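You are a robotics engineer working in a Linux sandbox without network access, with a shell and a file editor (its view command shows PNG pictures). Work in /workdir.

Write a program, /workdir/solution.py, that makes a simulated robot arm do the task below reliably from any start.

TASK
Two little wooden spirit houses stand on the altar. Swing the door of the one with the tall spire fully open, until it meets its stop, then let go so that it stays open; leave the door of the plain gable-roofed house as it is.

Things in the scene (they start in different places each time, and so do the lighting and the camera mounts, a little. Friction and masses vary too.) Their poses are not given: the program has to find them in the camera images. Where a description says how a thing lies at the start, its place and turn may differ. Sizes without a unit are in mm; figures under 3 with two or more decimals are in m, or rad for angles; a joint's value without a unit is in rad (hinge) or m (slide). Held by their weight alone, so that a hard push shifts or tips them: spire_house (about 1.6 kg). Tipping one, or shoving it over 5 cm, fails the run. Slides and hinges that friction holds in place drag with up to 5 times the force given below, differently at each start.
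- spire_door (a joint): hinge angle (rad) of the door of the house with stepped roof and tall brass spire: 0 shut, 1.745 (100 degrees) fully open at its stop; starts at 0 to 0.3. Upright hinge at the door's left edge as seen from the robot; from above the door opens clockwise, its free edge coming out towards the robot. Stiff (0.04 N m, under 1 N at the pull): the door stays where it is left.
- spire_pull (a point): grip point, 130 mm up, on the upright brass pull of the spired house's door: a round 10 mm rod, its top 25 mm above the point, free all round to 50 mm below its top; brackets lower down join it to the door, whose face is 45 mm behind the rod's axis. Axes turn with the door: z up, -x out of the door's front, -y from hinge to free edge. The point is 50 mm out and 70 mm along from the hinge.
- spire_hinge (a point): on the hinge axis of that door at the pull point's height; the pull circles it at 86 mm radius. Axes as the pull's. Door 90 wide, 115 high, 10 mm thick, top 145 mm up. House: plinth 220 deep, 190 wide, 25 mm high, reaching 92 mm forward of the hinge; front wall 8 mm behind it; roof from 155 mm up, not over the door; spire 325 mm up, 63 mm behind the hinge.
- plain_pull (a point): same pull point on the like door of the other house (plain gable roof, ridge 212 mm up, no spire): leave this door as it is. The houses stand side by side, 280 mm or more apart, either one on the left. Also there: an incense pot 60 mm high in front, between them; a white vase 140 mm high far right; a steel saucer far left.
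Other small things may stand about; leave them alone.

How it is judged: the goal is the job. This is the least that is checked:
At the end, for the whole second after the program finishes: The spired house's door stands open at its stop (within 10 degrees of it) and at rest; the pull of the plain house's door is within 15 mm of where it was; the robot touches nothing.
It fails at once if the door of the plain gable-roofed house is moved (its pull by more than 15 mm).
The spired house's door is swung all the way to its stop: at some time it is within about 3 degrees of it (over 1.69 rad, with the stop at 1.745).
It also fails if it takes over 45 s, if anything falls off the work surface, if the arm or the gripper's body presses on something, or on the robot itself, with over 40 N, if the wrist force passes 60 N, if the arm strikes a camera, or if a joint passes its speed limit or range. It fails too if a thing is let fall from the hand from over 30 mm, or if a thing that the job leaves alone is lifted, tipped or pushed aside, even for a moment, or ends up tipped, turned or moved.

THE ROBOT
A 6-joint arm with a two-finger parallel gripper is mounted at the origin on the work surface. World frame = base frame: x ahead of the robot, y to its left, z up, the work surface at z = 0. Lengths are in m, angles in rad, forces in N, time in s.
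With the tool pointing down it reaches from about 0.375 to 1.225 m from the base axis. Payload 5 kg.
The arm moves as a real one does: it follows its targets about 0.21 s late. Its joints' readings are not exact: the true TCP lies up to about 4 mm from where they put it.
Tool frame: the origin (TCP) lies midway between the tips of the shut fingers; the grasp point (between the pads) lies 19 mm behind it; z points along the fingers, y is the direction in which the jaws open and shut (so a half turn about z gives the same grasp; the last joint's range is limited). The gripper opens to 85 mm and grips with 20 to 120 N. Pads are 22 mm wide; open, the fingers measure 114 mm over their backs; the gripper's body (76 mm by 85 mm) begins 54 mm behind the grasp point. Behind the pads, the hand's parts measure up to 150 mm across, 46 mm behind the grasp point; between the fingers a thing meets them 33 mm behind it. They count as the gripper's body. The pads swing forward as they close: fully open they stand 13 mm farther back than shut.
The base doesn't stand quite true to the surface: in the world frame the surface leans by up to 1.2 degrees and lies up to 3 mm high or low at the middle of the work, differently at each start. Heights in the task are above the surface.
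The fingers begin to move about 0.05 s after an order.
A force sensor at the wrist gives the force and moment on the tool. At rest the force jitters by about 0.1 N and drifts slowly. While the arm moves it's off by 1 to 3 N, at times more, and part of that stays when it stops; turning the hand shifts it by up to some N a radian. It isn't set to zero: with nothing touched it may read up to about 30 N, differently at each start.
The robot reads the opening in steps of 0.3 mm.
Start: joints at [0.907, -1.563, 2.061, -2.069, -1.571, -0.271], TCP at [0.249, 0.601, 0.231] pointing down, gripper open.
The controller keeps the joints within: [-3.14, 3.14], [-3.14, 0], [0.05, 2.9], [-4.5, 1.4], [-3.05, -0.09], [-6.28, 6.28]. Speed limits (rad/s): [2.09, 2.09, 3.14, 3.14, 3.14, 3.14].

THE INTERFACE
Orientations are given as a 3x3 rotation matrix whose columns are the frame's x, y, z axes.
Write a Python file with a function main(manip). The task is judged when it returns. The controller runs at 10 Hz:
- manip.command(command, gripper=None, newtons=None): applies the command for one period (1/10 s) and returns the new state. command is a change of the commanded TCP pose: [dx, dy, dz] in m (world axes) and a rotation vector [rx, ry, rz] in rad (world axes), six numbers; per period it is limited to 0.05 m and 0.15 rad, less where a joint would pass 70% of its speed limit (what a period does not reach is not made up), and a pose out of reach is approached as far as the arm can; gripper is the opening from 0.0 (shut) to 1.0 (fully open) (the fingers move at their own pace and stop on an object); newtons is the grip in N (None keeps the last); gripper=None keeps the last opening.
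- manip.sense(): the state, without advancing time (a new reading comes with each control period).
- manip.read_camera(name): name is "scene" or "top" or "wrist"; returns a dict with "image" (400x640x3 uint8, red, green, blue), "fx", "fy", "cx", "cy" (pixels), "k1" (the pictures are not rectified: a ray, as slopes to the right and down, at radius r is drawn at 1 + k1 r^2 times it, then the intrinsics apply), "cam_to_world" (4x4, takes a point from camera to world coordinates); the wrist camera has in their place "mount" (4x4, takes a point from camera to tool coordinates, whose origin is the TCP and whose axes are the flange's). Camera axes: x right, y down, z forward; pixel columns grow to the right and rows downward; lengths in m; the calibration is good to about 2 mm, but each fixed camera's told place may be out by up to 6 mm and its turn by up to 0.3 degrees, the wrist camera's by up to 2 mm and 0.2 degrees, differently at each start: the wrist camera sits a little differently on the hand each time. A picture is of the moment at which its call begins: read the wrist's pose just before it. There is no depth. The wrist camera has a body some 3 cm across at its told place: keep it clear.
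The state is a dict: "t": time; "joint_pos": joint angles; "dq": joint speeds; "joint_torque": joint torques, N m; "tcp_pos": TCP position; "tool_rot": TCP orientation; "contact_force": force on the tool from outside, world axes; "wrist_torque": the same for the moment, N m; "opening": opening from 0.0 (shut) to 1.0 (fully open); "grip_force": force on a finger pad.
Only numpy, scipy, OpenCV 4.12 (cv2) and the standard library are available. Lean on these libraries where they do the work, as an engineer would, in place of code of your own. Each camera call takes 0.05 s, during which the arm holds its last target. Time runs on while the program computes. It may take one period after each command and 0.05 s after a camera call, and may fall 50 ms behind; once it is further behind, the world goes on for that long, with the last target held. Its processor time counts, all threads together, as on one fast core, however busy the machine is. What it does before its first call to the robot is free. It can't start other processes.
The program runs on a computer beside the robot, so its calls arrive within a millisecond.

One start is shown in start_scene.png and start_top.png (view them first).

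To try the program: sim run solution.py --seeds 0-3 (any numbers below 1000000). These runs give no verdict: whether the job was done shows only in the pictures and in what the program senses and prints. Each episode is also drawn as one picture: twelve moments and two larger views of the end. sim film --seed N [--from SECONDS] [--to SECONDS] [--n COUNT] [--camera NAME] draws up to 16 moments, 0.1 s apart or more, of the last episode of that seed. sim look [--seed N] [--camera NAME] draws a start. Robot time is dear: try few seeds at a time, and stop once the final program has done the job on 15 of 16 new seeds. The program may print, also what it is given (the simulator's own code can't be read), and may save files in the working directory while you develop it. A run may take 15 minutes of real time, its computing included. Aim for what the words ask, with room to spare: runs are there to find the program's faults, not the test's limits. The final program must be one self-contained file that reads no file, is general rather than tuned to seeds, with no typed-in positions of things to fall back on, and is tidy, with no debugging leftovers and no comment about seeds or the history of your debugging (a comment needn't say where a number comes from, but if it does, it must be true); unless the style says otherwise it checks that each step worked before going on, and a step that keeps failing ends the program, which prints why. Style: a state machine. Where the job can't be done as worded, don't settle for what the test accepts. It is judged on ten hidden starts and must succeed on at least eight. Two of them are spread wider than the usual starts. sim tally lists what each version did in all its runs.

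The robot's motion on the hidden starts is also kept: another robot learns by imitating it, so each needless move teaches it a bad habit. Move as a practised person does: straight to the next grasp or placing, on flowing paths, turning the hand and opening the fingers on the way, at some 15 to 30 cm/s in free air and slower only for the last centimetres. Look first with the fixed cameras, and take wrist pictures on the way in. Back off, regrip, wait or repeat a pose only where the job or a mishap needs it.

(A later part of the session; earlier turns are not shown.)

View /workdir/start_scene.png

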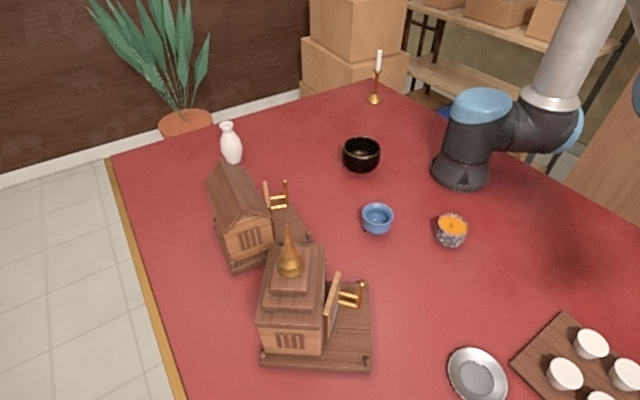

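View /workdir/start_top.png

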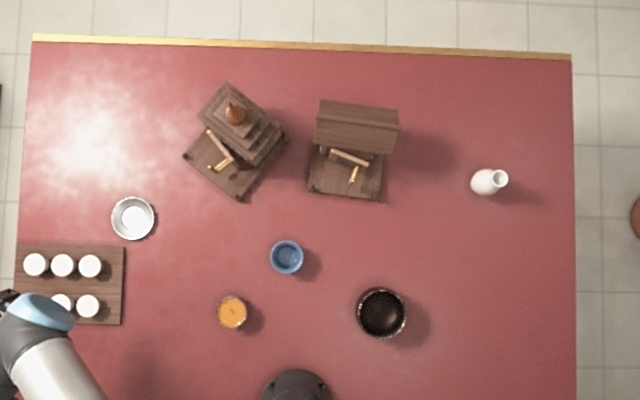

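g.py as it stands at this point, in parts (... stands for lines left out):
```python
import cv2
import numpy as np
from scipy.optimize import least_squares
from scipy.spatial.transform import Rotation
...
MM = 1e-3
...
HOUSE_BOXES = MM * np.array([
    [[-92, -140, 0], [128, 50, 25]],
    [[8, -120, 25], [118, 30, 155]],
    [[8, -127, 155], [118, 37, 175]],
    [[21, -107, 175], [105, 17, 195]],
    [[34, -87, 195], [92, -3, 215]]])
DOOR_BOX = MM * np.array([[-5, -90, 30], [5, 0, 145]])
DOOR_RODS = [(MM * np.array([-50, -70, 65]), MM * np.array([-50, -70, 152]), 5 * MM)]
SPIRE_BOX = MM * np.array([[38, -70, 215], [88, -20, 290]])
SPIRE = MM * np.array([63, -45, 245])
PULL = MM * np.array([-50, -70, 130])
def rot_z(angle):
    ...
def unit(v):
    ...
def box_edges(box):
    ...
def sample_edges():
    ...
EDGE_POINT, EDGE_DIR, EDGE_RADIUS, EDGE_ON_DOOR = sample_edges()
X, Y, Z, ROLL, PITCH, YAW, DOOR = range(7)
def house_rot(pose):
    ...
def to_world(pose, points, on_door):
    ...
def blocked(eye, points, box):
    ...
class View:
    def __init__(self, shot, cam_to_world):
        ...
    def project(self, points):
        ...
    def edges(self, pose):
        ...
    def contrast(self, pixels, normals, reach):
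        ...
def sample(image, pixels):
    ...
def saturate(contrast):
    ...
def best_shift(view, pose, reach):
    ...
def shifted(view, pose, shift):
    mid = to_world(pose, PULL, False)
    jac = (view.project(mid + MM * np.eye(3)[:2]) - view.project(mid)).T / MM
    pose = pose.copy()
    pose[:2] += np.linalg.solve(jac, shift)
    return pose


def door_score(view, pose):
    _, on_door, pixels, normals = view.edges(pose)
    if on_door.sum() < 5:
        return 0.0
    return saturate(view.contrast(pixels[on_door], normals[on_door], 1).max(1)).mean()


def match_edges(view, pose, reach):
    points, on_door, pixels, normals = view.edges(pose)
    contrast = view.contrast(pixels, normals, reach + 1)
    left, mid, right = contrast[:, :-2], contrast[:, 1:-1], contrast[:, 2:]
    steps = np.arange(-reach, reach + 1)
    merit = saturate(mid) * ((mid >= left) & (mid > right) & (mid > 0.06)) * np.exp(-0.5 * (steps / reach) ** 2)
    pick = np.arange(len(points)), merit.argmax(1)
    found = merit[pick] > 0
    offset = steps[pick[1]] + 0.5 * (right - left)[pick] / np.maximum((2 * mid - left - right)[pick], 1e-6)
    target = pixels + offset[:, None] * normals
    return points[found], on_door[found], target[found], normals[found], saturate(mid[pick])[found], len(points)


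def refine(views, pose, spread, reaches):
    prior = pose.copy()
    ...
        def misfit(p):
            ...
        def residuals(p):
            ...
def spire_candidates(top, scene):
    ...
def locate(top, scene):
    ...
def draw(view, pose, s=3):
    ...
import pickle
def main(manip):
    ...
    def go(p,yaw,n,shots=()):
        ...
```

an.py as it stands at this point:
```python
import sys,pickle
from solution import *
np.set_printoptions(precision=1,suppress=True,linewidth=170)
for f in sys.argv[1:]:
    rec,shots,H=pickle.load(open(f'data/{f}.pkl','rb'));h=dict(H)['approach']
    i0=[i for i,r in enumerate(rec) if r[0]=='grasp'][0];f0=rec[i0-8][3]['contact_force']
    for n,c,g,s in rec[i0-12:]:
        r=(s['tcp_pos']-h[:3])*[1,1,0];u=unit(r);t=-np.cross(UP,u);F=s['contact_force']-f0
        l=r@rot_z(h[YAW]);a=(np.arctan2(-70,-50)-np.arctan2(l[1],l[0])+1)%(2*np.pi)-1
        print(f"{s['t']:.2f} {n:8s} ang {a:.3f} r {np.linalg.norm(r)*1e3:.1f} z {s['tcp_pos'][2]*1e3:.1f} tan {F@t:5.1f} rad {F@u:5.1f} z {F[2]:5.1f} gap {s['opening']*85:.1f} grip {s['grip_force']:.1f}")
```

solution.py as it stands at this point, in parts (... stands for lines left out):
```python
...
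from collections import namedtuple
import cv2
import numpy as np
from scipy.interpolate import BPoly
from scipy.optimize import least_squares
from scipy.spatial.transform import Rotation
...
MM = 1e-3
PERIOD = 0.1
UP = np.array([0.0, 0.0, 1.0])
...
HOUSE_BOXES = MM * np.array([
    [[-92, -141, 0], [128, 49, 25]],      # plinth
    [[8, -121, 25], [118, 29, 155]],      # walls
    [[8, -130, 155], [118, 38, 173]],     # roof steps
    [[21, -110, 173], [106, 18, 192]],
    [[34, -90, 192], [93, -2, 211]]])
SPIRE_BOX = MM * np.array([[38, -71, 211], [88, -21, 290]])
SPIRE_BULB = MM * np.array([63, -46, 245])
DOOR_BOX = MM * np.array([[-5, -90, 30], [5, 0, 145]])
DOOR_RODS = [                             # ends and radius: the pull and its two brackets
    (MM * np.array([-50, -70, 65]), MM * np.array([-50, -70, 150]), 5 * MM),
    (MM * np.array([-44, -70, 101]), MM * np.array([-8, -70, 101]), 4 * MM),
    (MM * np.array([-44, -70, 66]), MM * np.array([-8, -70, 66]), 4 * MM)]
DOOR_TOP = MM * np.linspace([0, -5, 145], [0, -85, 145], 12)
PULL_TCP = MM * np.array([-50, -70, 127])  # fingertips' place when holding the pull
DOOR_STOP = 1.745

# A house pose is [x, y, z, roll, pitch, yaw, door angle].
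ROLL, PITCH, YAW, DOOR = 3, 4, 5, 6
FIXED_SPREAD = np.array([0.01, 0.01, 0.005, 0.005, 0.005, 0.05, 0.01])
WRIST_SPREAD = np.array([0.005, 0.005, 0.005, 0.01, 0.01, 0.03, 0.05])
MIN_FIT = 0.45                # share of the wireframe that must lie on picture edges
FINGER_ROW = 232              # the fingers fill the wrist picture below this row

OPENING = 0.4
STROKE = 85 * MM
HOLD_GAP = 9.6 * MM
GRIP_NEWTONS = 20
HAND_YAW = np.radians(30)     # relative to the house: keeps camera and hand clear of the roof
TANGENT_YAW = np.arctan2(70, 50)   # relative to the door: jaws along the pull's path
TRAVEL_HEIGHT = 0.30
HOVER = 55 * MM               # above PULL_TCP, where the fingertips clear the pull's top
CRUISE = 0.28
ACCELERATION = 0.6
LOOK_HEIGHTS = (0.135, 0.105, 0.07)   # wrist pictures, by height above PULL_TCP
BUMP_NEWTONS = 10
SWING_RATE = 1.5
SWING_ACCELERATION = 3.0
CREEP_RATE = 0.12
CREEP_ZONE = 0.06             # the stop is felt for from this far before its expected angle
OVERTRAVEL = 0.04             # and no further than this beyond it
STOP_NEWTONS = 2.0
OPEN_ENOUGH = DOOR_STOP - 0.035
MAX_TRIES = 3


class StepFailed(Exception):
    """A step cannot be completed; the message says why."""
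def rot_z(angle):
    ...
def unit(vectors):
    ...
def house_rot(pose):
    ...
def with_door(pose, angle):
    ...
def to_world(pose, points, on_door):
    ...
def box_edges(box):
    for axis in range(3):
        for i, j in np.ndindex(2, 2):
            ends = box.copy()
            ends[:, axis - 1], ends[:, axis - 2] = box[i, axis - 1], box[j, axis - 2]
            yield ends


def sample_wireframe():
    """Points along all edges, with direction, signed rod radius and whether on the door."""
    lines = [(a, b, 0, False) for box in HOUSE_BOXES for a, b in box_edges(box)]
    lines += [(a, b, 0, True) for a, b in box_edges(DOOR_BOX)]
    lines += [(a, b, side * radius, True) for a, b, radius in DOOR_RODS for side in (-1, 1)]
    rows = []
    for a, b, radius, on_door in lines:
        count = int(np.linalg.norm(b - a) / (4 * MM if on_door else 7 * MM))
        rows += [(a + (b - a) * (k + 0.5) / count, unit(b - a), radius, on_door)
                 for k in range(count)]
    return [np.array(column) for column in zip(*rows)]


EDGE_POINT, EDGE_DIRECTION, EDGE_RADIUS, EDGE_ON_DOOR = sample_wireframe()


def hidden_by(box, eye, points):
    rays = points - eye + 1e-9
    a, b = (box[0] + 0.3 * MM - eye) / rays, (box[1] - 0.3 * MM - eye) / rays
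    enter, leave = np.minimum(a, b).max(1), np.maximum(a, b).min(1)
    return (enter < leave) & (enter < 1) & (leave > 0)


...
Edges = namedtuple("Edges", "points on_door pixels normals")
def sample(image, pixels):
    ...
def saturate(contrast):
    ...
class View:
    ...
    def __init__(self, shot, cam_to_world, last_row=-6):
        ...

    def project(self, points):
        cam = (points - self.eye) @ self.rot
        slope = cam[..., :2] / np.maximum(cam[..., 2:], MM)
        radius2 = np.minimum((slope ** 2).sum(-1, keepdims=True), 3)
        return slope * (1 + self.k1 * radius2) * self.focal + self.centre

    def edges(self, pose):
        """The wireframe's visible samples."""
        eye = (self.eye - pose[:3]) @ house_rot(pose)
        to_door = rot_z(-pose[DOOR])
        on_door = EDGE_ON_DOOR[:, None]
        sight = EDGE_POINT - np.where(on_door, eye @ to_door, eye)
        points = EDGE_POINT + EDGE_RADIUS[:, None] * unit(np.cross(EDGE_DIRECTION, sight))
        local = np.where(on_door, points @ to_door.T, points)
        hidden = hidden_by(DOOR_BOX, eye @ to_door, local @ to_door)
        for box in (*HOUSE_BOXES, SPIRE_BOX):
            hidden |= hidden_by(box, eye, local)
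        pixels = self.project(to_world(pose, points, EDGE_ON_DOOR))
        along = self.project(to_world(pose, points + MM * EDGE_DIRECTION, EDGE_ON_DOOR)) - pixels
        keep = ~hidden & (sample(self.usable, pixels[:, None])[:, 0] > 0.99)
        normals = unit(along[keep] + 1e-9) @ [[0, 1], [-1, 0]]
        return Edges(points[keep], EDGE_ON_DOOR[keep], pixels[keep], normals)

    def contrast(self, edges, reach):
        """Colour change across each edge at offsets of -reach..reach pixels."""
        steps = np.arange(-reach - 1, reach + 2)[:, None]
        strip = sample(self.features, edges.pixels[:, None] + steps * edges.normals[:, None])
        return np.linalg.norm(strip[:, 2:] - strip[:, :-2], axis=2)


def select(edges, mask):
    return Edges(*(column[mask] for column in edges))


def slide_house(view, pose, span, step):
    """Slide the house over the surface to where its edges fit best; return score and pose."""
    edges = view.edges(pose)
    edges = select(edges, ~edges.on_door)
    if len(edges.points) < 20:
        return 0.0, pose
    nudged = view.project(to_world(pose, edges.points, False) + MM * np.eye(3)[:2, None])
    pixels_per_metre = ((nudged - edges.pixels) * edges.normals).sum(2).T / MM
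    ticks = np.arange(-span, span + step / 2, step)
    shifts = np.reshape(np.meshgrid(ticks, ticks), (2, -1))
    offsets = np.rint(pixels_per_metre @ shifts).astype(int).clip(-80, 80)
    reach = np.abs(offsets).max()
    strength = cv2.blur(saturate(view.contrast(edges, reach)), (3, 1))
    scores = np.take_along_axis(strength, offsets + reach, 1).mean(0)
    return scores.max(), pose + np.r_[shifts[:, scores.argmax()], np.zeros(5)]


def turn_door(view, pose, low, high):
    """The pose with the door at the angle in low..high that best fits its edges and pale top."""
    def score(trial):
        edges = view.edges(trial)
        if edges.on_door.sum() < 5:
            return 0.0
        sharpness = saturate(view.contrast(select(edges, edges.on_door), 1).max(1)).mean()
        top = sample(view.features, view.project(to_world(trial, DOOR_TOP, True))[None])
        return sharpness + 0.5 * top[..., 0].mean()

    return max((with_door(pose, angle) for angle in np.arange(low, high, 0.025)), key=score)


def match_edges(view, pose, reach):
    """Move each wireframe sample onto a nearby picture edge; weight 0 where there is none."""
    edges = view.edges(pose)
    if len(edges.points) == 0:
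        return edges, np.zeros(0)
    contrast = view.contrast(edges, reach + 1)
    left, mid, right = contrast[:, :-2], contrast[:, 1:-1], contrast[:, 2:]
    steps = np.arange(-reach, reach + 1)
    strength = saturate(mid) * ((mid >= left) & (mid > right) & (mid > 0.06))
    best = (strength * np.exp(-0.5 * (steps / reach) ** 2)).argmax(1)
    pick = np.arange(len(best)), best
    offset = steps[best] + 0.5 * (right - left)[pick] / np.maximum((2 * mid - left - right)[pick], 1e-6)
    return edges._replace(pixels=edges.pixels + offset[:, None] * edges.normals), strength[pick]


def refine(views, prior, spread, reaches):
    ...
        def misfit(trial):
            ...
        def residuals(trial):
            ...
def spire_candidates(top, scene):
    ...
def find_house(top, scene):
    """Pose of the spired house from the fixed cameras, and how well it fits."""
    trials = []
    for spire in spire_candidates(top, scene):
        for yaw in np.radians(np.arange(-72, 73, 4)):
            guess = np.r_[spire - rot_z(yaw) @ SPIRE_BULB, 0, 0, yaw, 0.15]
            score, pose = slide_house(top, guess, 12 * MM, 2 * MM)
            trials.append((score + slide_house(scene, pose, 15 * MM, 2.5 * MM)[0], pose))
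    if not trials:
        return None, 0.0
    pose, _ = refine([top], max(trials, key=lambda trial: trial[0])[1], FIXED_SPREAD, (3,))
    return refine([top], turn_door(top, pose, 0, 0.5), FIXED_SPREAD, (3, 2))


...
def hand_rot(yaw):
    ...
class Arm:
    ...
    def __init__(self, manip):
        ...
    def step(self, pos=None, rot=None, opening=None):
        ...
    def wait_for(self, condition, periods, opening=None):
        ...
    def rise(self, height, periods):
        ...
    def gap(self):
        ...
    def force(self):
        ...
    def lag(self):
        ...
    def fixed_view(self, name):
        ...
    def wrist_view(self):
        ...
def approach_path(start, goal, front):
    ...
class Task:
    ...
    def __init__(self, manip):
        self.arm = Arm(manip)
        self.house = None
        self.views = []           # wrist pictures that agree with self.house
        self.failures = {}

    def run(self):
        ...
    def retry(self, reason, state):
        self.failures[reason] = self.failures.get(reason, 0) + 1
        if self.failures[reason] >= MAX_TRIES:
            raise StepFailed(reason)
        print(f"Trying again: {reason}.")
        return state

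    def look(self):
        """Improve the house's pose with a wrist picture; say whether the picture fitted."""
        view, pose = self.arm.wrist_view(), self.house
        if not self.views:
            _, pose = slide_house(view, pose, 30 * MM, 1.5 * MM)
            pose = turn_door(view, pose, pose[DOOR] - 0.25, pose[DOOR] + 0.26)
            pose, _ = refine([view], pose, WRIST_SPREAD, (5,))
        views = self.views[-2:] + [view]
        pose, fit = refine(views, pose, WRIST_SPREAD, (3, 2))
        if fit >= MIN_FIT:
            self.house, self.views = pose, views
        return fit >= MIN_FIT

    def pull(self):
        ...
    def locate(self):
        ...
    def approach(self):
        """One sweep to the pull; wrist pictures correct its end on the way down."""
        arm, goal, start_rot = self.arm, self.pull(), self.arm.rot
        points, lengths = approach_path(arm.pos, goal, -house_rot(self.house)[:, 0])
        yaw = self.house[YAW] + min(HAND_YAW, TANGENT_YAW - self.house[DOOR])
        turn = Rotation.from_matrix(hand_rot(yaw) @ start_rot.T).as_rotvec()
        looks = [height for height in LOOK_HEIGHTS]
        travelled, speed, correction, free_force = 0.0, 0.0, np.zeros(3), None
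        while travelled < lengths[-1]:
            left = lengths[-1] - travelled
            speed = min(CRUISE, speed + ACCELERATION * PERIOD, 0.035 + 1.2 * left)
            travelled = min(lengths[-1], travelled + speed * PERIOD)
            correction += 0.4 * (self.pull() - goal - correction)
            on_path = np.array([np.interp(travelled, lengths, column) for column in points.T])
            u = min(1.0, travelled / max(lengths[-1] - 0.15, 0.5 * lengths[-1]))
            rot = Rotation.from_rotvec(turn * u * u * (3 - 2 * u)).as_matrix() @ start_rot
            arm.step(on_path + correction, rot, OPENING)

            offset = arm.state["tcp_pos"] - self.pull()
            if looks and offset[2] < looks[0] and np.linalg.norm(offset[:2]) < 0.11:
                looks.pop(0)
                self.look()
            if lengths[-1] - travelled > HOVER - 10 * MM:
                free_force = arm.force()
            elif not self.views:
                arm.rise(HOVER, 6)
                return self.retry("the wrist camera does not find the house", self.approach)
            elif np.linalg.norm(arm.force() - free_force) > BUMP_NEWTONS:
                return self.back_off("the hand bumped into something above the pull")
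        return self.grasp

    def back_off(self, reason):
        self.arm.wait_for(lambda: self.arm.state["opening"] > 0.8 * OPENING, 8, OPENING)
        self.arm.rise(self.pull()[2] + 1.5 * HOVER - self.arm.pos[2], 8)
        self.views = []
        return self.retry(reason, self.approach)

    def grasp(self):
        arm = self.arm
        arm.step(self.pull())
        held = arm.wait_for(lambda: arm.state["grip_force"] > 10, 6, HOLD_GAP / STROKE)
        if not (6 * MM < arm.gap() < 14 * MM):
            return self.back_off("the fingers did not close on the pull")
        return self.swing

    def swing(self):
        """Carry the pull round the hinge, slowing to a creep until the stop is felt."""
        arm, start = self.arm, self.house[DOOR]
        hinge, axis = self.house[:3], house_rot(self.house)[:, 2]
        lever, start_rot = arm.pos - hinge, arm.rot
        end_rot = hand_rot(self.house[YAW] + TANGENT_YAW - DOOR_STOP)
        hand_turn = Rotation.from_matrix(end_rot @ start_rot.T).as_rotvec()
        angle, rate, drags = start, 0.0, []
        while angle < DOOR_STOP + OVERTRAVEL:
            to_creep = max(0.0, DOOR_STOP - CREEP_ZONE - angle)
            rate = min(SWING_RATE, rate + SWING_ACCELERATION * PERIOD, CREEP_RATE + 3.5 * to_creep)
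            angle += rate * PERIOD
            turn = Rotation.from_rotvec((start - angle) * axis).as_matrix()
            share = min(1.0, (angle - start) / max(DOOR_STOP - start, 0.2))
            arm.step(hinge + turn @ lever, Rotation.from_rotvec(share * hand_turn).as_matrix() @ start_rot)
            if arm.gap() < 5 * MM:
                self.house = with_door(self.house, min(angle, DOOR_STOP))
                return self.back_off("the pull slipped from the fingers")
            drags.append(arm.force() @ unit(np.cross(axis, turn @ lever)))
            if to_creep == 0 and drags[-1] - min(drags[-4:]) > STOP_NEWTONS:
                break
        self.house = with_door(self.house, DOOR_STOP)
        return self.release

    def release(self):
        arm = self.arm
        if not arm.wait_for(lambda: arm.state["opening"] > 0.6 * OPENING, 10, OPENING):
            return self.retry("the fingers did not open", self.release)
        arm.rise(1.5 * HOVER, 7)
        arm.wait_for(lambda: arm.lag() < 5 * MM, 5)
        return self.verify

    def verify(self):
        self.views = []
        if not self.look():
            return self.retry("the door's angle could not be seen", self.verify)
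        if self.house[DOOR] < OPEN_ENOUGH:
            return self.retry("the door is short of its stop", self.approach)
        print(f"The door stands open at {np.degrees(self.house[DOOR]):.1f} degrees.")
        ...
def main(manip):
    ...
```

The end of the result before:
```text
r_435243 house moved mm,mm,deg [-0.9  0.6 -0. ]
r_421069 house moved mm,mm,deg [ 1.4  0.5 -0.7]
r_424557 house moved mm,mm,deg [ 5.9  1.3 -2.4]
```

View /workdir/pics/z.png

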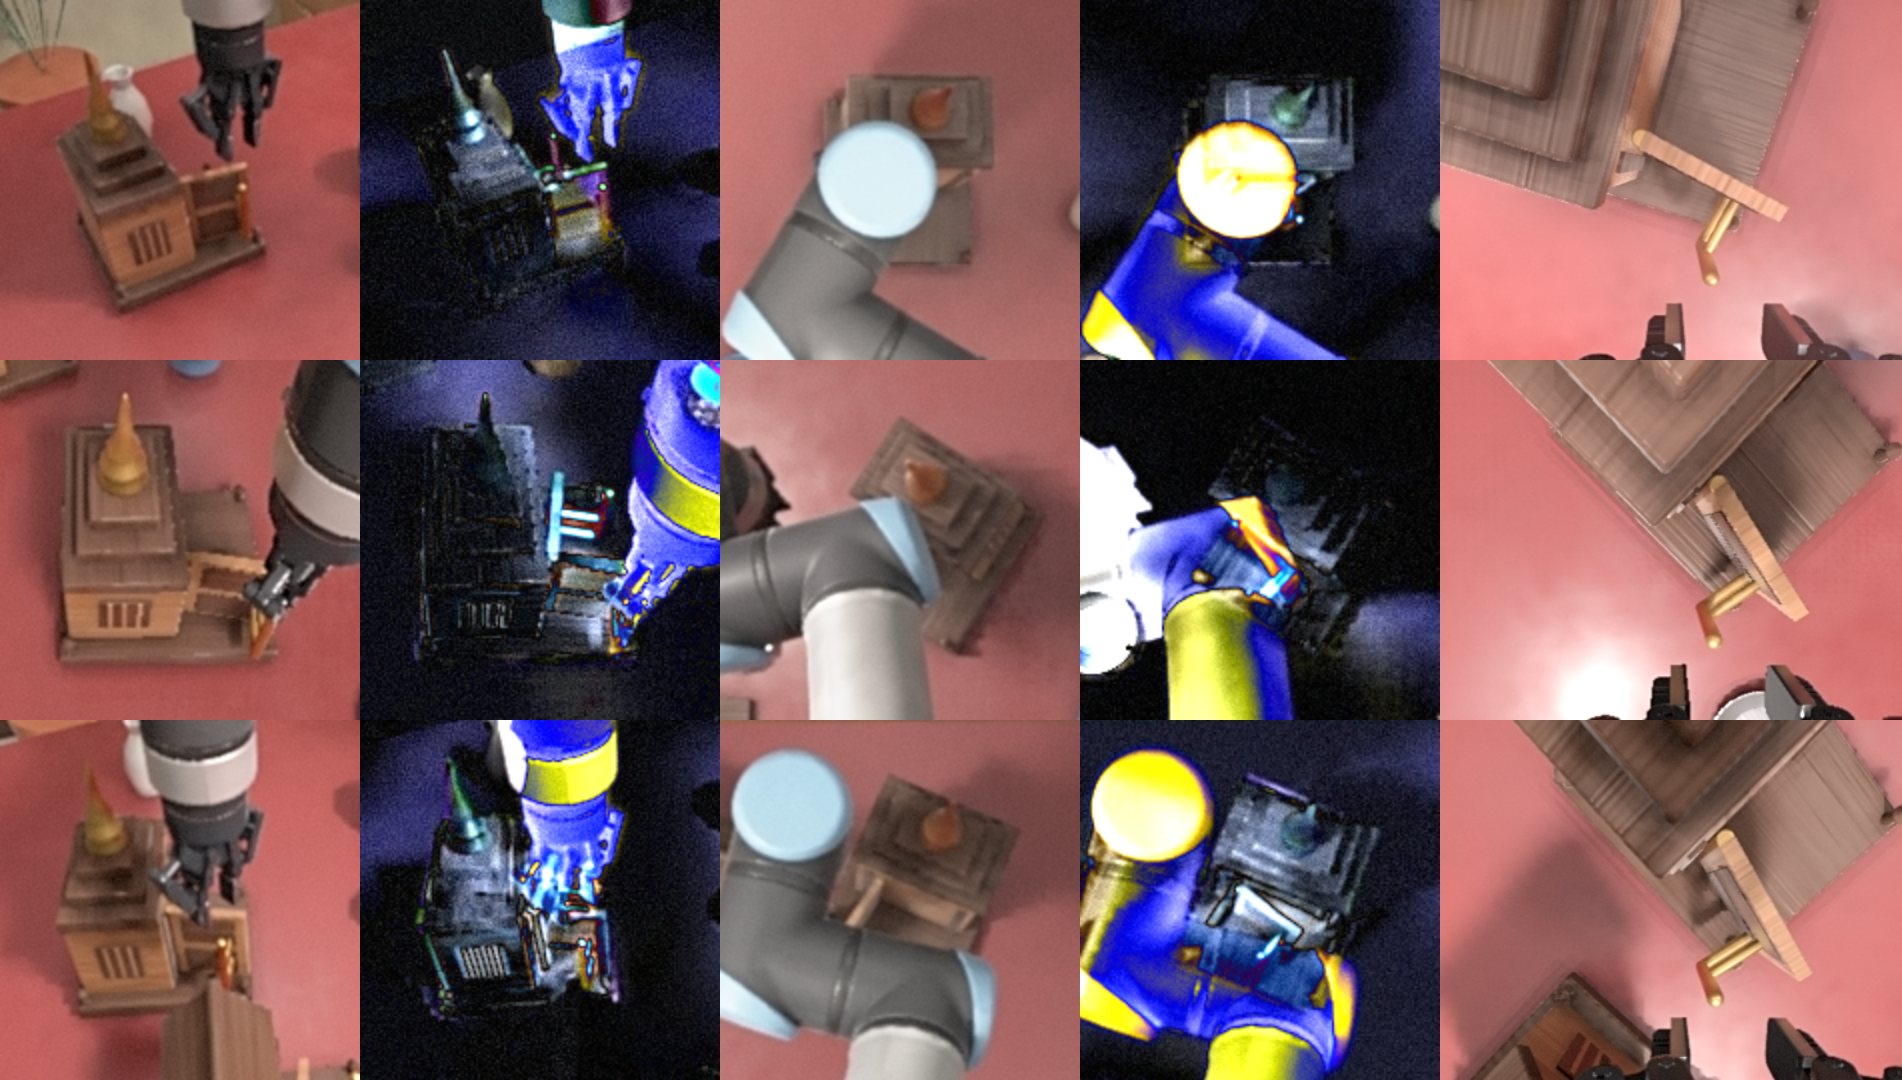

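```bash
cd /workdir; python3 - <<'E'
s=open('solution.py').read()
def rep(a,b):
    global s
    assert s.count(a)==1,a
    s=s.replace(a,b)
def between(a,b,new):
    global s
    i=s.index(a);j=s.index(b,i);s=s[:i]+new+s[j:]
rep('''DOOR_TOP = MM * np.linspace([0, -5, 145], [0, -85, 145], 12)
''','''DOOR_TOP = MM * np.array([                # lines on the door's top and to either side of it
    np.linspace([x, -10, 145], [x, -85, 145], 12) for x in (0, -9, 9)])
''')
between('def sample_wireframe','def hidden_by','''Wireframe = namedtuple("Wireframe", "points directions radii on_door")


def select(table, mask):
    return type(table)(*(column[mask] for column in table))


def sample_wireframe():
    """Points along all edges; a rod gives two outlines, told apart by the radius's sign."""
    lines = [(a, b, 0, False) for box in HOUSE_BOXES for a, b in box_edges(box)]
    lines += [(a, b, 0, True) for a, b in box_edges(DOOR_BOX)]
    lines += [(a, b, side * radius, True) for a, b, radius in DOOR_RODS for side in (-1, 1)]
    rows = []
    for a, b, radius, on_door in lines:
        count = int(np.linalg.norm(b - a) / (4 * MM if on_door else 7 * MM))
        rows += [(a + (b - a) * (k + 0.5) / count, unit(b - a), radius, on_door)
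                 for k in range(count)]
    return Wireframe(*map(np.array, zip(*rows)))


WIREFRAME = sample_wireframe()
DOOR_WIRES = select(WIREFRAME, WIREFRAME.on_door)
BODY_WIRES = select(WIREFRAME, ~WIREFRAME.on_door)


''')
between('    def edges(self','    def contrast','''    def edges(self, pose, wires):
        """The visible samples of a wireframe."""
        eye = (self.eye - pose[:3]) @ house_rot(pose)
        to_door = rot_z(-pose[DOOR])
        on_door = wires.on_door[:, None]
        sight = wires.points - np.where(on_door, eye @ to_door, eye)
        points = wires.points + wires.radii[:, None] * unit(np.cross(wires.directions, sight))
        local = np.where(on_door, points @ to_door.T, points)
        hidden = hidden_by(DOOR_BOX, eye @ to_door, local @ to_door)
        for box in (*HOUSE_BOXES, SPIRE_BOX):
            hidden |= hidden_by(box, eye, local)
        pixels, ahead = self.project(
            to_world(pose, np.array([points, points + MM * wires.directions]), wires.on_door))
        normals = unit(ahead - pixels + 1e-9) @ [[0, 1], [-1, 0]]
        usable = sample(self.usable, pixels[None])[0] > 0.99
        return select(Edges(points, wires.on_door, pixels, normals), usable & ~hidden)

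''')
between('def select(edges','def slide_house','')
rep('''    edges = view.edges(pose)
    edges = select(edges, ~edges.on_door)
''','''    edges = view.edges(pose, BODY_WIRES)
''')
between('def turn_door','def match_edges','''def door_score(view, pose):
    """How well the door's edges and its pale top show where the pose puts them."""
    edges = view.edges(pose, DOOR_WIRES)
    if len(edges.points) < 40:
        return 0.0
    sharpness = saturate(view.contrast(edges, 1).max(1)).mean()
    light = sample(view.features, view.project(to_world(pose, DOOR_TOP, True)))[..., 0].mean(1)
    return sharpness + 0.5 * (light[0] - light[1:].mean())


def turn_door(view, pose, widest=DOOR_STOP):
    """The pose with the door at the best-fitting angle."""
    trials = (with_door(pose, angle) for angle in np.arange(0, widest + 0.04, 0.03))
    return max(trials, key=lambda trial: door_score(view, trial))


''')
rep("edges = view.edges(pose)\n    if len(edges.points) == 0","edges = view.edges(pose, WIREFRAME)\n    if len(edges.points) == 0")
rep("turn_door(top, pose, 0, 0.5)","turn_door(top, pose, 0.6)")
rep("turn_door(view, pose, pose[DOOR] - 0.25, pose[DOOR] + 0.26)","turn_door(view, pose)")
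rep("HOLD_GAP = 9.6 * MM","HOLD_GAP = 11.5 * MM           # the pull can spin and slide, so it does not drag the house")
between('    def grasp(self)','    def release','''    def grasp(self):
        arm = self.arm
        arm.step(self.pull(), opening=HOLD_GAP / STROKE)
        if not arm.wait_for(lambda: arm.gap() < HOLD_GAP + 3 * MM, 8):
            return self.back_off("the fingers did not close round the pull")
        return self.swing

    def hand_angle(self, pos):
        """The door angle that would bring the pull to pos."""
        x, y, _ = (pos - self.house[:3]) @ house_rot(self.house)
        return np.angle(complex(*PULL_TCP[:2]) / complex(x, y))

    def swing(self):
        """Carry the pull round the hinge, slowing to a creep until the stop is felt."""
        arm, start, start_rot = self.arm, self.house[DOOR], self.arm.rot
        end_rot = hand_rot(self.house[YAW] + TANGENT_YAW - DOOR_STOP)
        hand_turn = Rotation.from_matrix(end_rot @ start_rot.T).as_rotvec()
        angle, stop, rate, checked, drags = start, DOOR_STOP, 0.0, False, []
        hinge, axis = self.house[:3], house_rot(self.house)[:, 2]
        lever = arm.pos - hinge
        while angle < stop + OVERTRAVEL:
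            to_creep = max(0.0, stop - CREEP_ZONE - angle)
            rate = min(SWING_RATE, rate + SWING_ACCELERATION * PERIOD, CREEP_RATE + 3.5 * to_creep)
            angle += rate * PERIOD
            radial = Rotation.from_rotvec((start - angle) * axis).apply(lever)
            share = min(1.0, (angle - start) / max(DOOR_STOP - start, 0.2))
            arm.step(hinge + radial, Rotation.from_rotvec(share * hand_turn).as_matrix() @ start_rot)

            drags.append(arm.force() @ unit(np.cross(axis, radial)))
            if to_creep == 0 and drags[-1] - np.median(drags[-5:]) > STOP_NEWTONS:
                break
            if not checked and angle > CHECK_ANGLE:
                checked, hand = True, self.hand_angle(arm.state["tcp_pos"])
                if self.look(afresh=True):
                    lead = hand - self.house[DOOR]
                    print(f'lead {lead:.3f}')
                    if abs(lead) > MAX_LEAD:
                        return self.back_off("the door does not follow the hand")
                    stop = DOOR_STOP + lead
        return self.release

''')
rep('''    def look(self):
        """Improve the house's pose with a wrist picture; say whether the picture fitted."""
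        view, pose = self.arm.wrist_view(), self.house
''','''    def look(self, afresh=False):
        """Improve the house's pose with a wrist picture; say whether the picture fitted."""
        view, pose = self.arm.wrist_view(), self.house
        if afresh:
            self.views = []
''')
rep('''        self.views = []
        if not self.look():''','''        if not self.look(afresh=True):''')
rep("STOP_NEWTONS = 2.0","STOP_NEWTONS = 1.5\nCHECK_ANGLE = 1.58            # where a wrist picture checks that the door has come along\nMAX_LEAD = 0.2")
rep("looks = [height for height in LOOK_HEIGHTS]","looks = list(LOOK_HEIGHTS)")
open('solution.py','w').write(s)
E
sed -i "s/h=dict(H)\['approach'\]/h=H[1][1]/" an.py; sed -i "s/va.edges(p)/va.edges(p,WIREFRAME)/" mv.py
cat solution.py dbg_tail.py > dbg.py; sim run dbg.py --seeds 3,5,8,11 | tee out.txt; L=$(grep -o 'r_[0-9]*$' out.txt); python3 an.py $L | grep -v approach | awk '$2=="grasp"||($2=="swing"&&($4>1.6||NR%3==0))||($2=="release"&&$(NF-2)<33)'; python3 mv.py $L
```

```text
seed 3: ran (10.11 s, 0.16 s of it while the program computed)
  peaks (forces smoothed over 0.04 s; joint_speed as a share of its limit): {'wrist_N': 3.95, 'joint_speed': 0.45}
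  printed:
    
       fit 1 [ 0.5781 -0.0966 -0.0013 -0.0007 -0.0037 -0.2205  0.0599] 0.68 [ 0.5102 -0.15    0.1255]  locate end t=0.26
       fit 1 [ 0.578  -0.094   0.0027  0.0117 -0.0207 -0.2178  0.0404] 0.73 [ 0.5092 -0.1503  0.1277]
       fit 2 [ 0.5783 -0.094   0.0024  0.0158 -0.0219 -0.2165  0.0419] 0.73 [ 0.5093 -0.1509  0.127 ]
       fit 3 [ 0.5788 -0.0943  0.0018  0.0183 -0.0227 -0.2166  0.0421] 0.7 [ 0.5096 -0.1514  0.1262]  approach end t=4.71  grasp end t=4.91
       fit 1 [ 0.5774 -0.0875  0.0027  0.0133 -0.0316 -0.2359  1.7203] 0.27 [ 0.5274 -0.0166  0.1292]  swing end t=7.46  release end t=8.56
       fit 1 [ 0.5578 -0.0753  0.0009  0.0173 -0.0267 -0.2238  1.5202] 0.15 [ 0.4941 -0.0162  0.1272]Trying again: the door's angle could not be seen.
      verify end t=8.61
       fit 1 [ 0.5521 -0.072   0.0012  0.0196 -0.023  -0.2227  1.494 ] 0.14 [ 0.4872 -0.0149  0.1279]Trying again: the door's angle could not be seen.
      verify end t=8.66
       fit 1 [ 0.5559 -0.0756  0.0036  0.021  -0.0264 -0.2112  1.557 ] 0.16 [ 0.4938 -0.0156  0.1303]Stopped: the door's angle could not be seen.
    log r_413241
seed 5: ran (9.76 s, 0.21 s of it while the program computed)
  peaks (forces smoothed over 0.04 s; joint_speed as a share of its limit): {'wrist_N': 2.72, 'joint_speed': 0.5}
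  printed:
    
       fit 1 [ 0.6787 -0.0768  0.0009  0.0014 -0.0016 -0.3763  0.2703] 0.83 [ 0.5964 -0.1027  0.1277]  locate end t=0.31
       fit 1 [ 0.6843 -0.0756  0.0051 -0.0047  0.0004 -0.3795  0.2996] 0.71 [ 0.6015 -0.0981  0.1322]
       fit 2 [ 0.6845 -0.0763  0.0045 -0.0062  0.0016 -0.3792  0.2996] 0.65 [ 0.6018 -0.0986  0.1317]
       fit 3 [ 0.6845 -0.0769  0.0024 -0.0006  0.0043 -0.377   0.3006] 0.63 [ 0.6022 -0.1     0.1297]  approach end t=4.66  grasp end t=4.86
       fit 1 [ 0.6829 -0.0759  0.0007  0.0092  0.0061 -0.3717  1.454 ] 0.7 [ 0.6286 -0.011   0.1286]lead -0.004
      swing end t=7.21  release end t=8.31
       fit 1 [ 0.6825 -0.0753 -0.0017  0.0127  0.0065 -0.3782  1.7559] 0.8 [0.6509 0.0027 0.1265]The door stands open at 100.6 degrees.
      verify end t=8.36log r_424557
seed 8: ran (9.12 s, 0.47 s of it while the program computed)
  peaks (forces smoothed over 0.04 s; joint_speed as a share of its limit): {'wrist_N': 2.94, 'joint_speed': 0.46}
  printed:
    
       fit 1 [ 0.5671  0.3241  0.0006 -0.0013 -0.0003  0.2092  0.1204] 0.71 [0.5235 0.2501 0.1277]  locate end t=0.57
       fit 1 [0.5678 0.3265 0.0026 0.0016 0.0045 0.2165 0.1554] 0.74 [0.5228 0.2534 0.1296]
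       fit 2 [0.5677 0.3269 0.003  0.0021 0.0051 0.2131 0.1493] 0.74 [0.5229 0.2536 0.1301]
       fit 3 [0.5676 0.3272 0.0031 0.0023 0.0059 0.2119 0.1477] 0.75 [0.5229 0.2538 0.1302]  approach end t=3.82  grasp end t=4.02
       fit 1 [0.5697 0.3366 0.0016 0.0053 0.0127 0.2174 0.1314] 0.33 [0.5275 0.2619 0.1288]  swing end t=6.47  release end t=7.57
       fit 1 [ 0.5531  0.3278  0.0002 -0.001   0.0043  0.214   0.1173] 0.21 [0.5106 0.2535 0.1275]Trying again: the door's angle could not be seen.
      verify end t=7.62
       fit 1 [ 0.5479  0.3389  0.0021 -0.0014  0.0062  0.2053  0.0841] 0.26 [0.5075 0.2636 0.1295]Trying again: the door's angle could not be seen.
      verify end t=7.67
       fit 1 [0.5481 0.339  0.0024 0.     0.006  0.1997 0.0805] 0.28 [0.5075 0.2635 0.1296]Stopped: the door's angle could not be seen.
    log r_454924
seed 11: ran (8.73 s, 0.18 s of it while the program computed)
  peaks (forces smoothed over 0.04 s; joint_speed as a share of its limit): {'wrist_N': 3.09, 'joint_speed': 0.48}
  printed:
    
       fit 1 [ 0.5001  0.3152 -0.0018  0.0001 -0.0013  0.1215  0.1782] 0.76 [0.4461 0.2481 0.1251]  locate end t=0.28
       fit 1 [ 0.5103  0.313   0.0001 -0.004  -0.0118  0.11    0.1904] 0.69 [0.4533 0.2478 0.1266]
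       fit 2 [ 0.5107  0.3131 -0.0022 -0.0022 -0.01    0.1102  0.1898] 0.72 [0.454  0.2476 0.1243]
       fit 3 [ 0.5105  0.3135 -0.0028 -0.0018 -0.0089  0.1099  0.1923] 0.68 [0.4538 0.2481 0.1238]  approach end t=3.43  grasp end t=3.63
       fit 1 [ 0.4975  0.3046 -0.0042 -0.004  -0.0117  0.1139  1.7078] 0.28 [0.4272 0.3568 0.1217]  swing end t=6.08  release end t=7.18
       fit 1 [ 0.521   0.3428 -0.0028 -0.0046 -0.0083  0.1005  1.3529] 0.27 [0.4379 0.3689 0.1234]Trying again: the door's angle could not be seen.
      verify end t=7.23
       fit 1 [ 0.5194  0.3462 -0.001   0.0013 -0.0077  0.0941  1.3224] 0.28 [0.4357 0.3697 0.1253]Trying again: the door's angle could not be seen.
      verify end t=7.28
       fit 1 [ 0.5209  0.3428 -0.0025 -0.0044 -0.009   0.1006  1.3534] 0.27 [0.4377 0.369  0.1237]Stopped: the door's angle could not be seen.
    log r_411137
seed 3 drawn, picture: /workdir/pics/film_24_3.png
seed 5 drawn, picture: /workdir/pics/film_24_5.png
seed 8 drawn, picture: /workdir/pics/film_24_8.png
seed 11 drawn, picture: /workdir/pics/film_24_11.png
4 run
4.81 grasp    ang 0.043 r 89.7 z 129.3 tan   0.6 rad  -0.3 z  -0.8 gap 28.1 grip 0.0
4.91 grasp    ang 0.043 r 89.7 z 127.5 tan   1.0 rad  -0.1 z  -0.7 gap 13.3 grip 0.0
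5.01 swing    ang 0.044 r 89.7 z 126.7 tan   0.5 rad   0.0 z  -0.4 gap 11.6 grip 0.0
5.31 swing    ang 0.146 r 89.4 z 126.4 tan  -2.7 rad  -0.1 z  -1.9 gap 11.6 grip 1.1
5.61 swing    ang 0.478 r 87.9 z 126.6 tan  -2.3 rad  -0.1 z  -1.5 gap 11.6 grip 0.9
5.91 swing    ang 0.905 r 86.6 z 127.1 tan  -2.0 rad   1.8 z  -1.9 gap 11.6 grip 0.8
6.21 swing    ang 1.327 r 85.6 z 128.0 tan  -2.9 rad   0.7 z  -1.2 gap 11.6 grip 0.7
6.56 swing    ang 1.572 r 86.0 z 128.5 tan  -5.1 rad   1.8 z  -0.3 gap 11.6 grip 2.0
6.66 swing    ang 1.604 r 86.1 z 128.5 tan  -4.7 rad   2.1 z  -0.9 gap 11.6 grip 1.9
6.76 swing    ang 1.628 r 86.0 z 128.6 tan  -4.5 rad   1.6 z  -1.0 gap 11.6 grip 1.9
6.86 swing    ang 1.645 r 86.0 z 128.6 tan  -4.9 rad   1.6 z  -1.3 gap 11.6 grip 1.8
6.96 swing    ang 1.659 r 86.0 z 128.7 tan  -4.9 rad   1.5 z  -1.0 gap 11.6 grip 1.8
7.06 swing    ang 1.671 r 85.9 z 128.7 tan  -4.8 rad   1.0 z  -1.1 gap 11.6 grip 1.8
7.16 swing    ang 1.684 r 85.9 z 128.7 tan  -5.0 rad   0.9 z  -1.3 gap 11.6 grip 1.7
7.26 swing    ang 1.696 r 85.9 z 128.7 tan  -4.9 rad   0.8 z  -1.7 gap 11.6 grip 1.7
7.36 swing    ang 1.708 r 85.8 z 128.8 tan  -5.0 rad   1.1 z  -1.9 gap 11.6 grip 1.7
7.46 swing    ang 1.720 r 85.8 z 128.8 tan  -5.1 rad   1.0 z  -1.8 gap 11.6 grip 1.6
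7.56 release  ang 1.733 r 85.6 z 128.9 tan  -1.4 rad   0.1 z  -0.4 gap 17.4 grip 0.0
7.66 release  ang 1.742 r 85.5 z 129.1 tan  -1.6 rad   0.1 z  -0.3 gap 32.1 grip 0.0
4.76 grasp    ang 0.301 r 85.5 z 134.5 tan   0.6 rad   0.1 z   0.1 gap 28.1 grip 0.0
4.86 grasp    ang 0.300 r 85.5 z 131.8 tan  -0.4 rad   0.5 z   1.3 gap 13.3 grip 1.1
5.06 swing    ang 0.312 r 85.4 z 130.2 tan  -1.2 rad   0.5 z   1.9 gap 11.6 grip 0.7
5.36 swing    ang 0.499 r 84.8 z 129.8 tan  -1.5 rad   1.4 z   1.1 gap 11.6 grip 0.9
5.66 swing    ang 0.901 r 83.9 z 129.8 tan  -3.1 rad   0.7 z   1.4 gap 11.6 grip 0.9
5.96 swing    ang 1.339 r 84.0 z 129.7 tan  -2.7 rad  -2.3 z   2.1 gap 11.6 grip 0.8
6.31 swing    ang 1.615 r 85.4 z 129.5 tan  -2.4 rad  -3.2 z   0.4 gap 11.6 grip 0.7
6.41 swing    ang 1.648 r 85.6 z 129.5 tan  -2.1 rad  -3.9 z   0.8 gap 11.6 grip 0.7
6.51 swing    ang 1.672 r 85.7 z 129.5 tan  -2.1 rad  -4.2 z   0.5 gap 11.6 grip 0.7
6.61 swing    ang 1.689 r 85.7 z 129.5 tan  -2.3 rad  -3.8 z   0.5 gap 11.6 grip 0.7
6.71 swing    ang 1.704 r 85.7 z 129.5 tan  -2.2 rad  -3.9 z   1.1 gap 11.6 grip 0.7
6.81 swing    ang 1.717 r 85.8 z 129.5 tan  -2.3 rad  -3.7 z   1.1 gap 11.6 grip 0.7
6.91 swing    ang 1.729 r 85.8 z 129.4 tan  -2.1 rad  -3.9 z   0.8 gap 11.6 grip 0.7
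7.01 swing    ang 1.741 r 85.8 z 129.5 tan  -2.4 rad  -3.4 z   1.4 gap 11.6 grip 0.9
7.11 swing    ang 1.754 r 85.8 z 129.5 tan  -2.8 rad  -3.1 z   1.6 gap 11.6 grip 0.9
7.21 swing    ang 1.766 r 85.8 z 129.5 tan  -3.0 rad  -2.9 z   2.0 gap 11.6 grip 0.9
7.31 release  ang 1.778 r 85.9 z 129.4 tan  -1.0 rad  -3.0 z   0.4 gap 17.4 grip 0.0
7.41 release  ang 1.785 r 85.9 z 129.4 tan  -0.9 rad  -3.0 z   0.5 gap 32.1 grip 0.0
3.92 grasp    ang 0.139 r 85.9 z 133.1 tan   0.4 rad  -1.3 z  -0.8 gap 28.1 grip 0.0
4.02 grasp    ang 0.139 r 85.9 z 131.4 tan   0.3 rad  -1.1 z  -0.3 gap 13.3 grip 0.0
4.22 swing    ang 0.152 r 85.9 z 130.3 tan  -1.2 rad  -0.9 z  -0.3 gap 11.6 grip 0.9
4.52 swing    ang 0.336 r 85.0 z 130.4 tan  -1.4 rad   0.1 z   0.8 gap 11.6 grip 1.2
4.82 swing    ang 0.738 r 83.8 z 130.6 tan   1.4 rad  -1.1 z   0.2 gap 11.6 grip 1.1
5.12 swing    ang 1.187 r 83.5 z 130.5 tan   4.0 rad   0.6 z  -1.3 gap 11.6 grip 0.8
5.47 swing    ang 1.562 r 84.6 z 130.6 tan   4.6 rad   1.6 z  -1.1 gap 11.6 grip 0.9
5.57 swing    ang 1.608 r 84.9 z 130.5 tan   4.5 rad   2.4 z  -0.0 gap 11.6 grip 1.0
5.67 swing    ang 1.642 r 85.0 z 130.5 tan   3.6 rad   2.7 z  -0.5 gap 11.6 grip 1.0
5.77 swing    ang 1.668 r 85.1 z 130.5 tan   4.1 rad   2.7 z  -0.3 gap 11.6 grip 1.0
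5.87 swing    ang 1.686 r 85.2 z 130.5 tan   4.2 rad   3.0 z   0.3 gap 11.6 grip 1.1
5.97 swing    ang 1.701 r 85.2 z 130.5 tan   3.8 rad   2.7 z   0.2 gap 11.6 grip 1.1
6.07 swing    ang 1.714 r 85.2 z 130.5 tan   3.7 rad   3.3 z   0.1 gap 11.6 grip 1.1
6.17 swing    ang 1.727 r 85.3 z 130.5 tan   4.4 rad   2.9 z   0.2 gap 11.6 grip 1.1
6.27 swing    ang 1.738 r 85.2 z 130.5 tan   4.0 rad   3.7 z   0.4 gap 11.6 grip 1.1
6.37 swing    ang 1.751 r 85.3 z 130.5 tan   4.3 rad   3.5 z   0.1 gap 11.6 grip 1.1
6.47 swing    ang 1.763 r 85.3 z 130.5 tan   4.2 rad   3.8 z   0.6 gap 11.6 grip 1.1
6.57 release  ang 1.775 r 85.2 z 130.5 tan   6.3 rad   3.0 z  -0.2 gap 17.4 grip 0.0
6.67 release  ang 1.784 r 85.2 z 130.6 tan   6.2 rad   3.2 z  -0.1 gap 32.1 grip 0.0
3.53 grasp    ang 0.204 r 86.7 z 126.0 tan  -0.0 rad   0.4 z   0.4 gap 28.1 grip 0.0
3.63 grasp    ang 0.204 r 86.7 z 124.7 tan   2.5 rad  -1.2 z   1.1 gap 13.3 grip 0.8
3.73 swing    ang 0.205 r 86.6 z 124.2 tan   0.8 rad  -0.2 z   1.2 gap 11.6 grip 0.3
4.03 swing    ang 0.311 r 86.4 z 123.8 tan  -2.1 rad   1.6 z   1.6 gap 11.6 grip 1.1
4.33 swing    ang 0.652 r 85.6 z 123.6 tan  -2.0 rad   1.8 z   0.2 gap 11.6 grip 1.1
4.63 swing    ang 1.088 r 85.5 z 123.4 tan  -0.2 rad   1.9 z  -1.0 gap 11.6 grip 0.8
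4.98 swing    ang 1.508 r 86.3 z 123.4 tan  -0.6 rad   1.1 z  -0.6 gap 11.6 grip 0.7
5.18 swing    ang 1.611 r 86.9 z 123.3 tan  -0.1 rad   2.6 z   0.8 gap 11.6 grip 1.0
5.28 swing    ang 1.643 r 87.0 z 123.3 tan  -0.5 rad   2.1 z   0.9 gap 11.6 grip 1.0
5.38 swing    ang 1.666 r 87.0 z 123.4 tan  -0.6 rad   2.3 z   1.0 gap 11.6 grip 1.0
5.48 swing    ang 1.683 r 87.1 z 123.3 tan  -0.4 rad   2.4 z   0.6 gap 11.6 grip 1.0
5.58 swing    ang 1.697 r 87.1 z 123.3 tan  -0.9 rad   2.5 z   0.9 gap 11.6 grip 1.0
5.68 swing    ang 1.709 r 87.1 z 123.4 tan  -0.8 rad   2.5 z   0.4 gap 11.6 grip 1.0
5.78 swing    ang 1.721 r 87.1 z 123.3 tan  -0.9 rad   2.3 z   0.3 gap 11.6 grip 1.0
5.88 swing    ang 1.734 r 87.1 z 123.4 tan  -0.9 rad   2.0 z   0.7 gap 11.6 grip 1.0
5.98 swing    ang 1.745 r 87.1 z 123.3 tan  -0.8 rad   2.9 z   0.6 gap 11.6 grip 1.0
6.08 swing    ang 1.757 r 87.1 z 123.3 tan  -0.9 rad   3.0 z   0.8 gap 11.6 grip 1.0
6.18 release  ang 1.770 r 87.0 z 123.4 tan   1.2 rad   2.2 z   0.4 gap 17.4 grip 0.0
6.28 release  ang 1.778 r 87.0 z 123.5 tan   1.1 rad   2.1 z   0.5 gap 32.1 grip 0.0
r_413241 house moved mm,mm,deg [-0.3 -2.6  0.4]
r_424557 house moved mm,mm,deg [ 1.8  0.9 -1. ]
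r_454924 house moved mm,mm,deg [ 0.5  7.4 -0.5]
r_411137 house moved mm,mm,deg [  9.   27.5 -14.8]
```

View /workdir/pics/z.png

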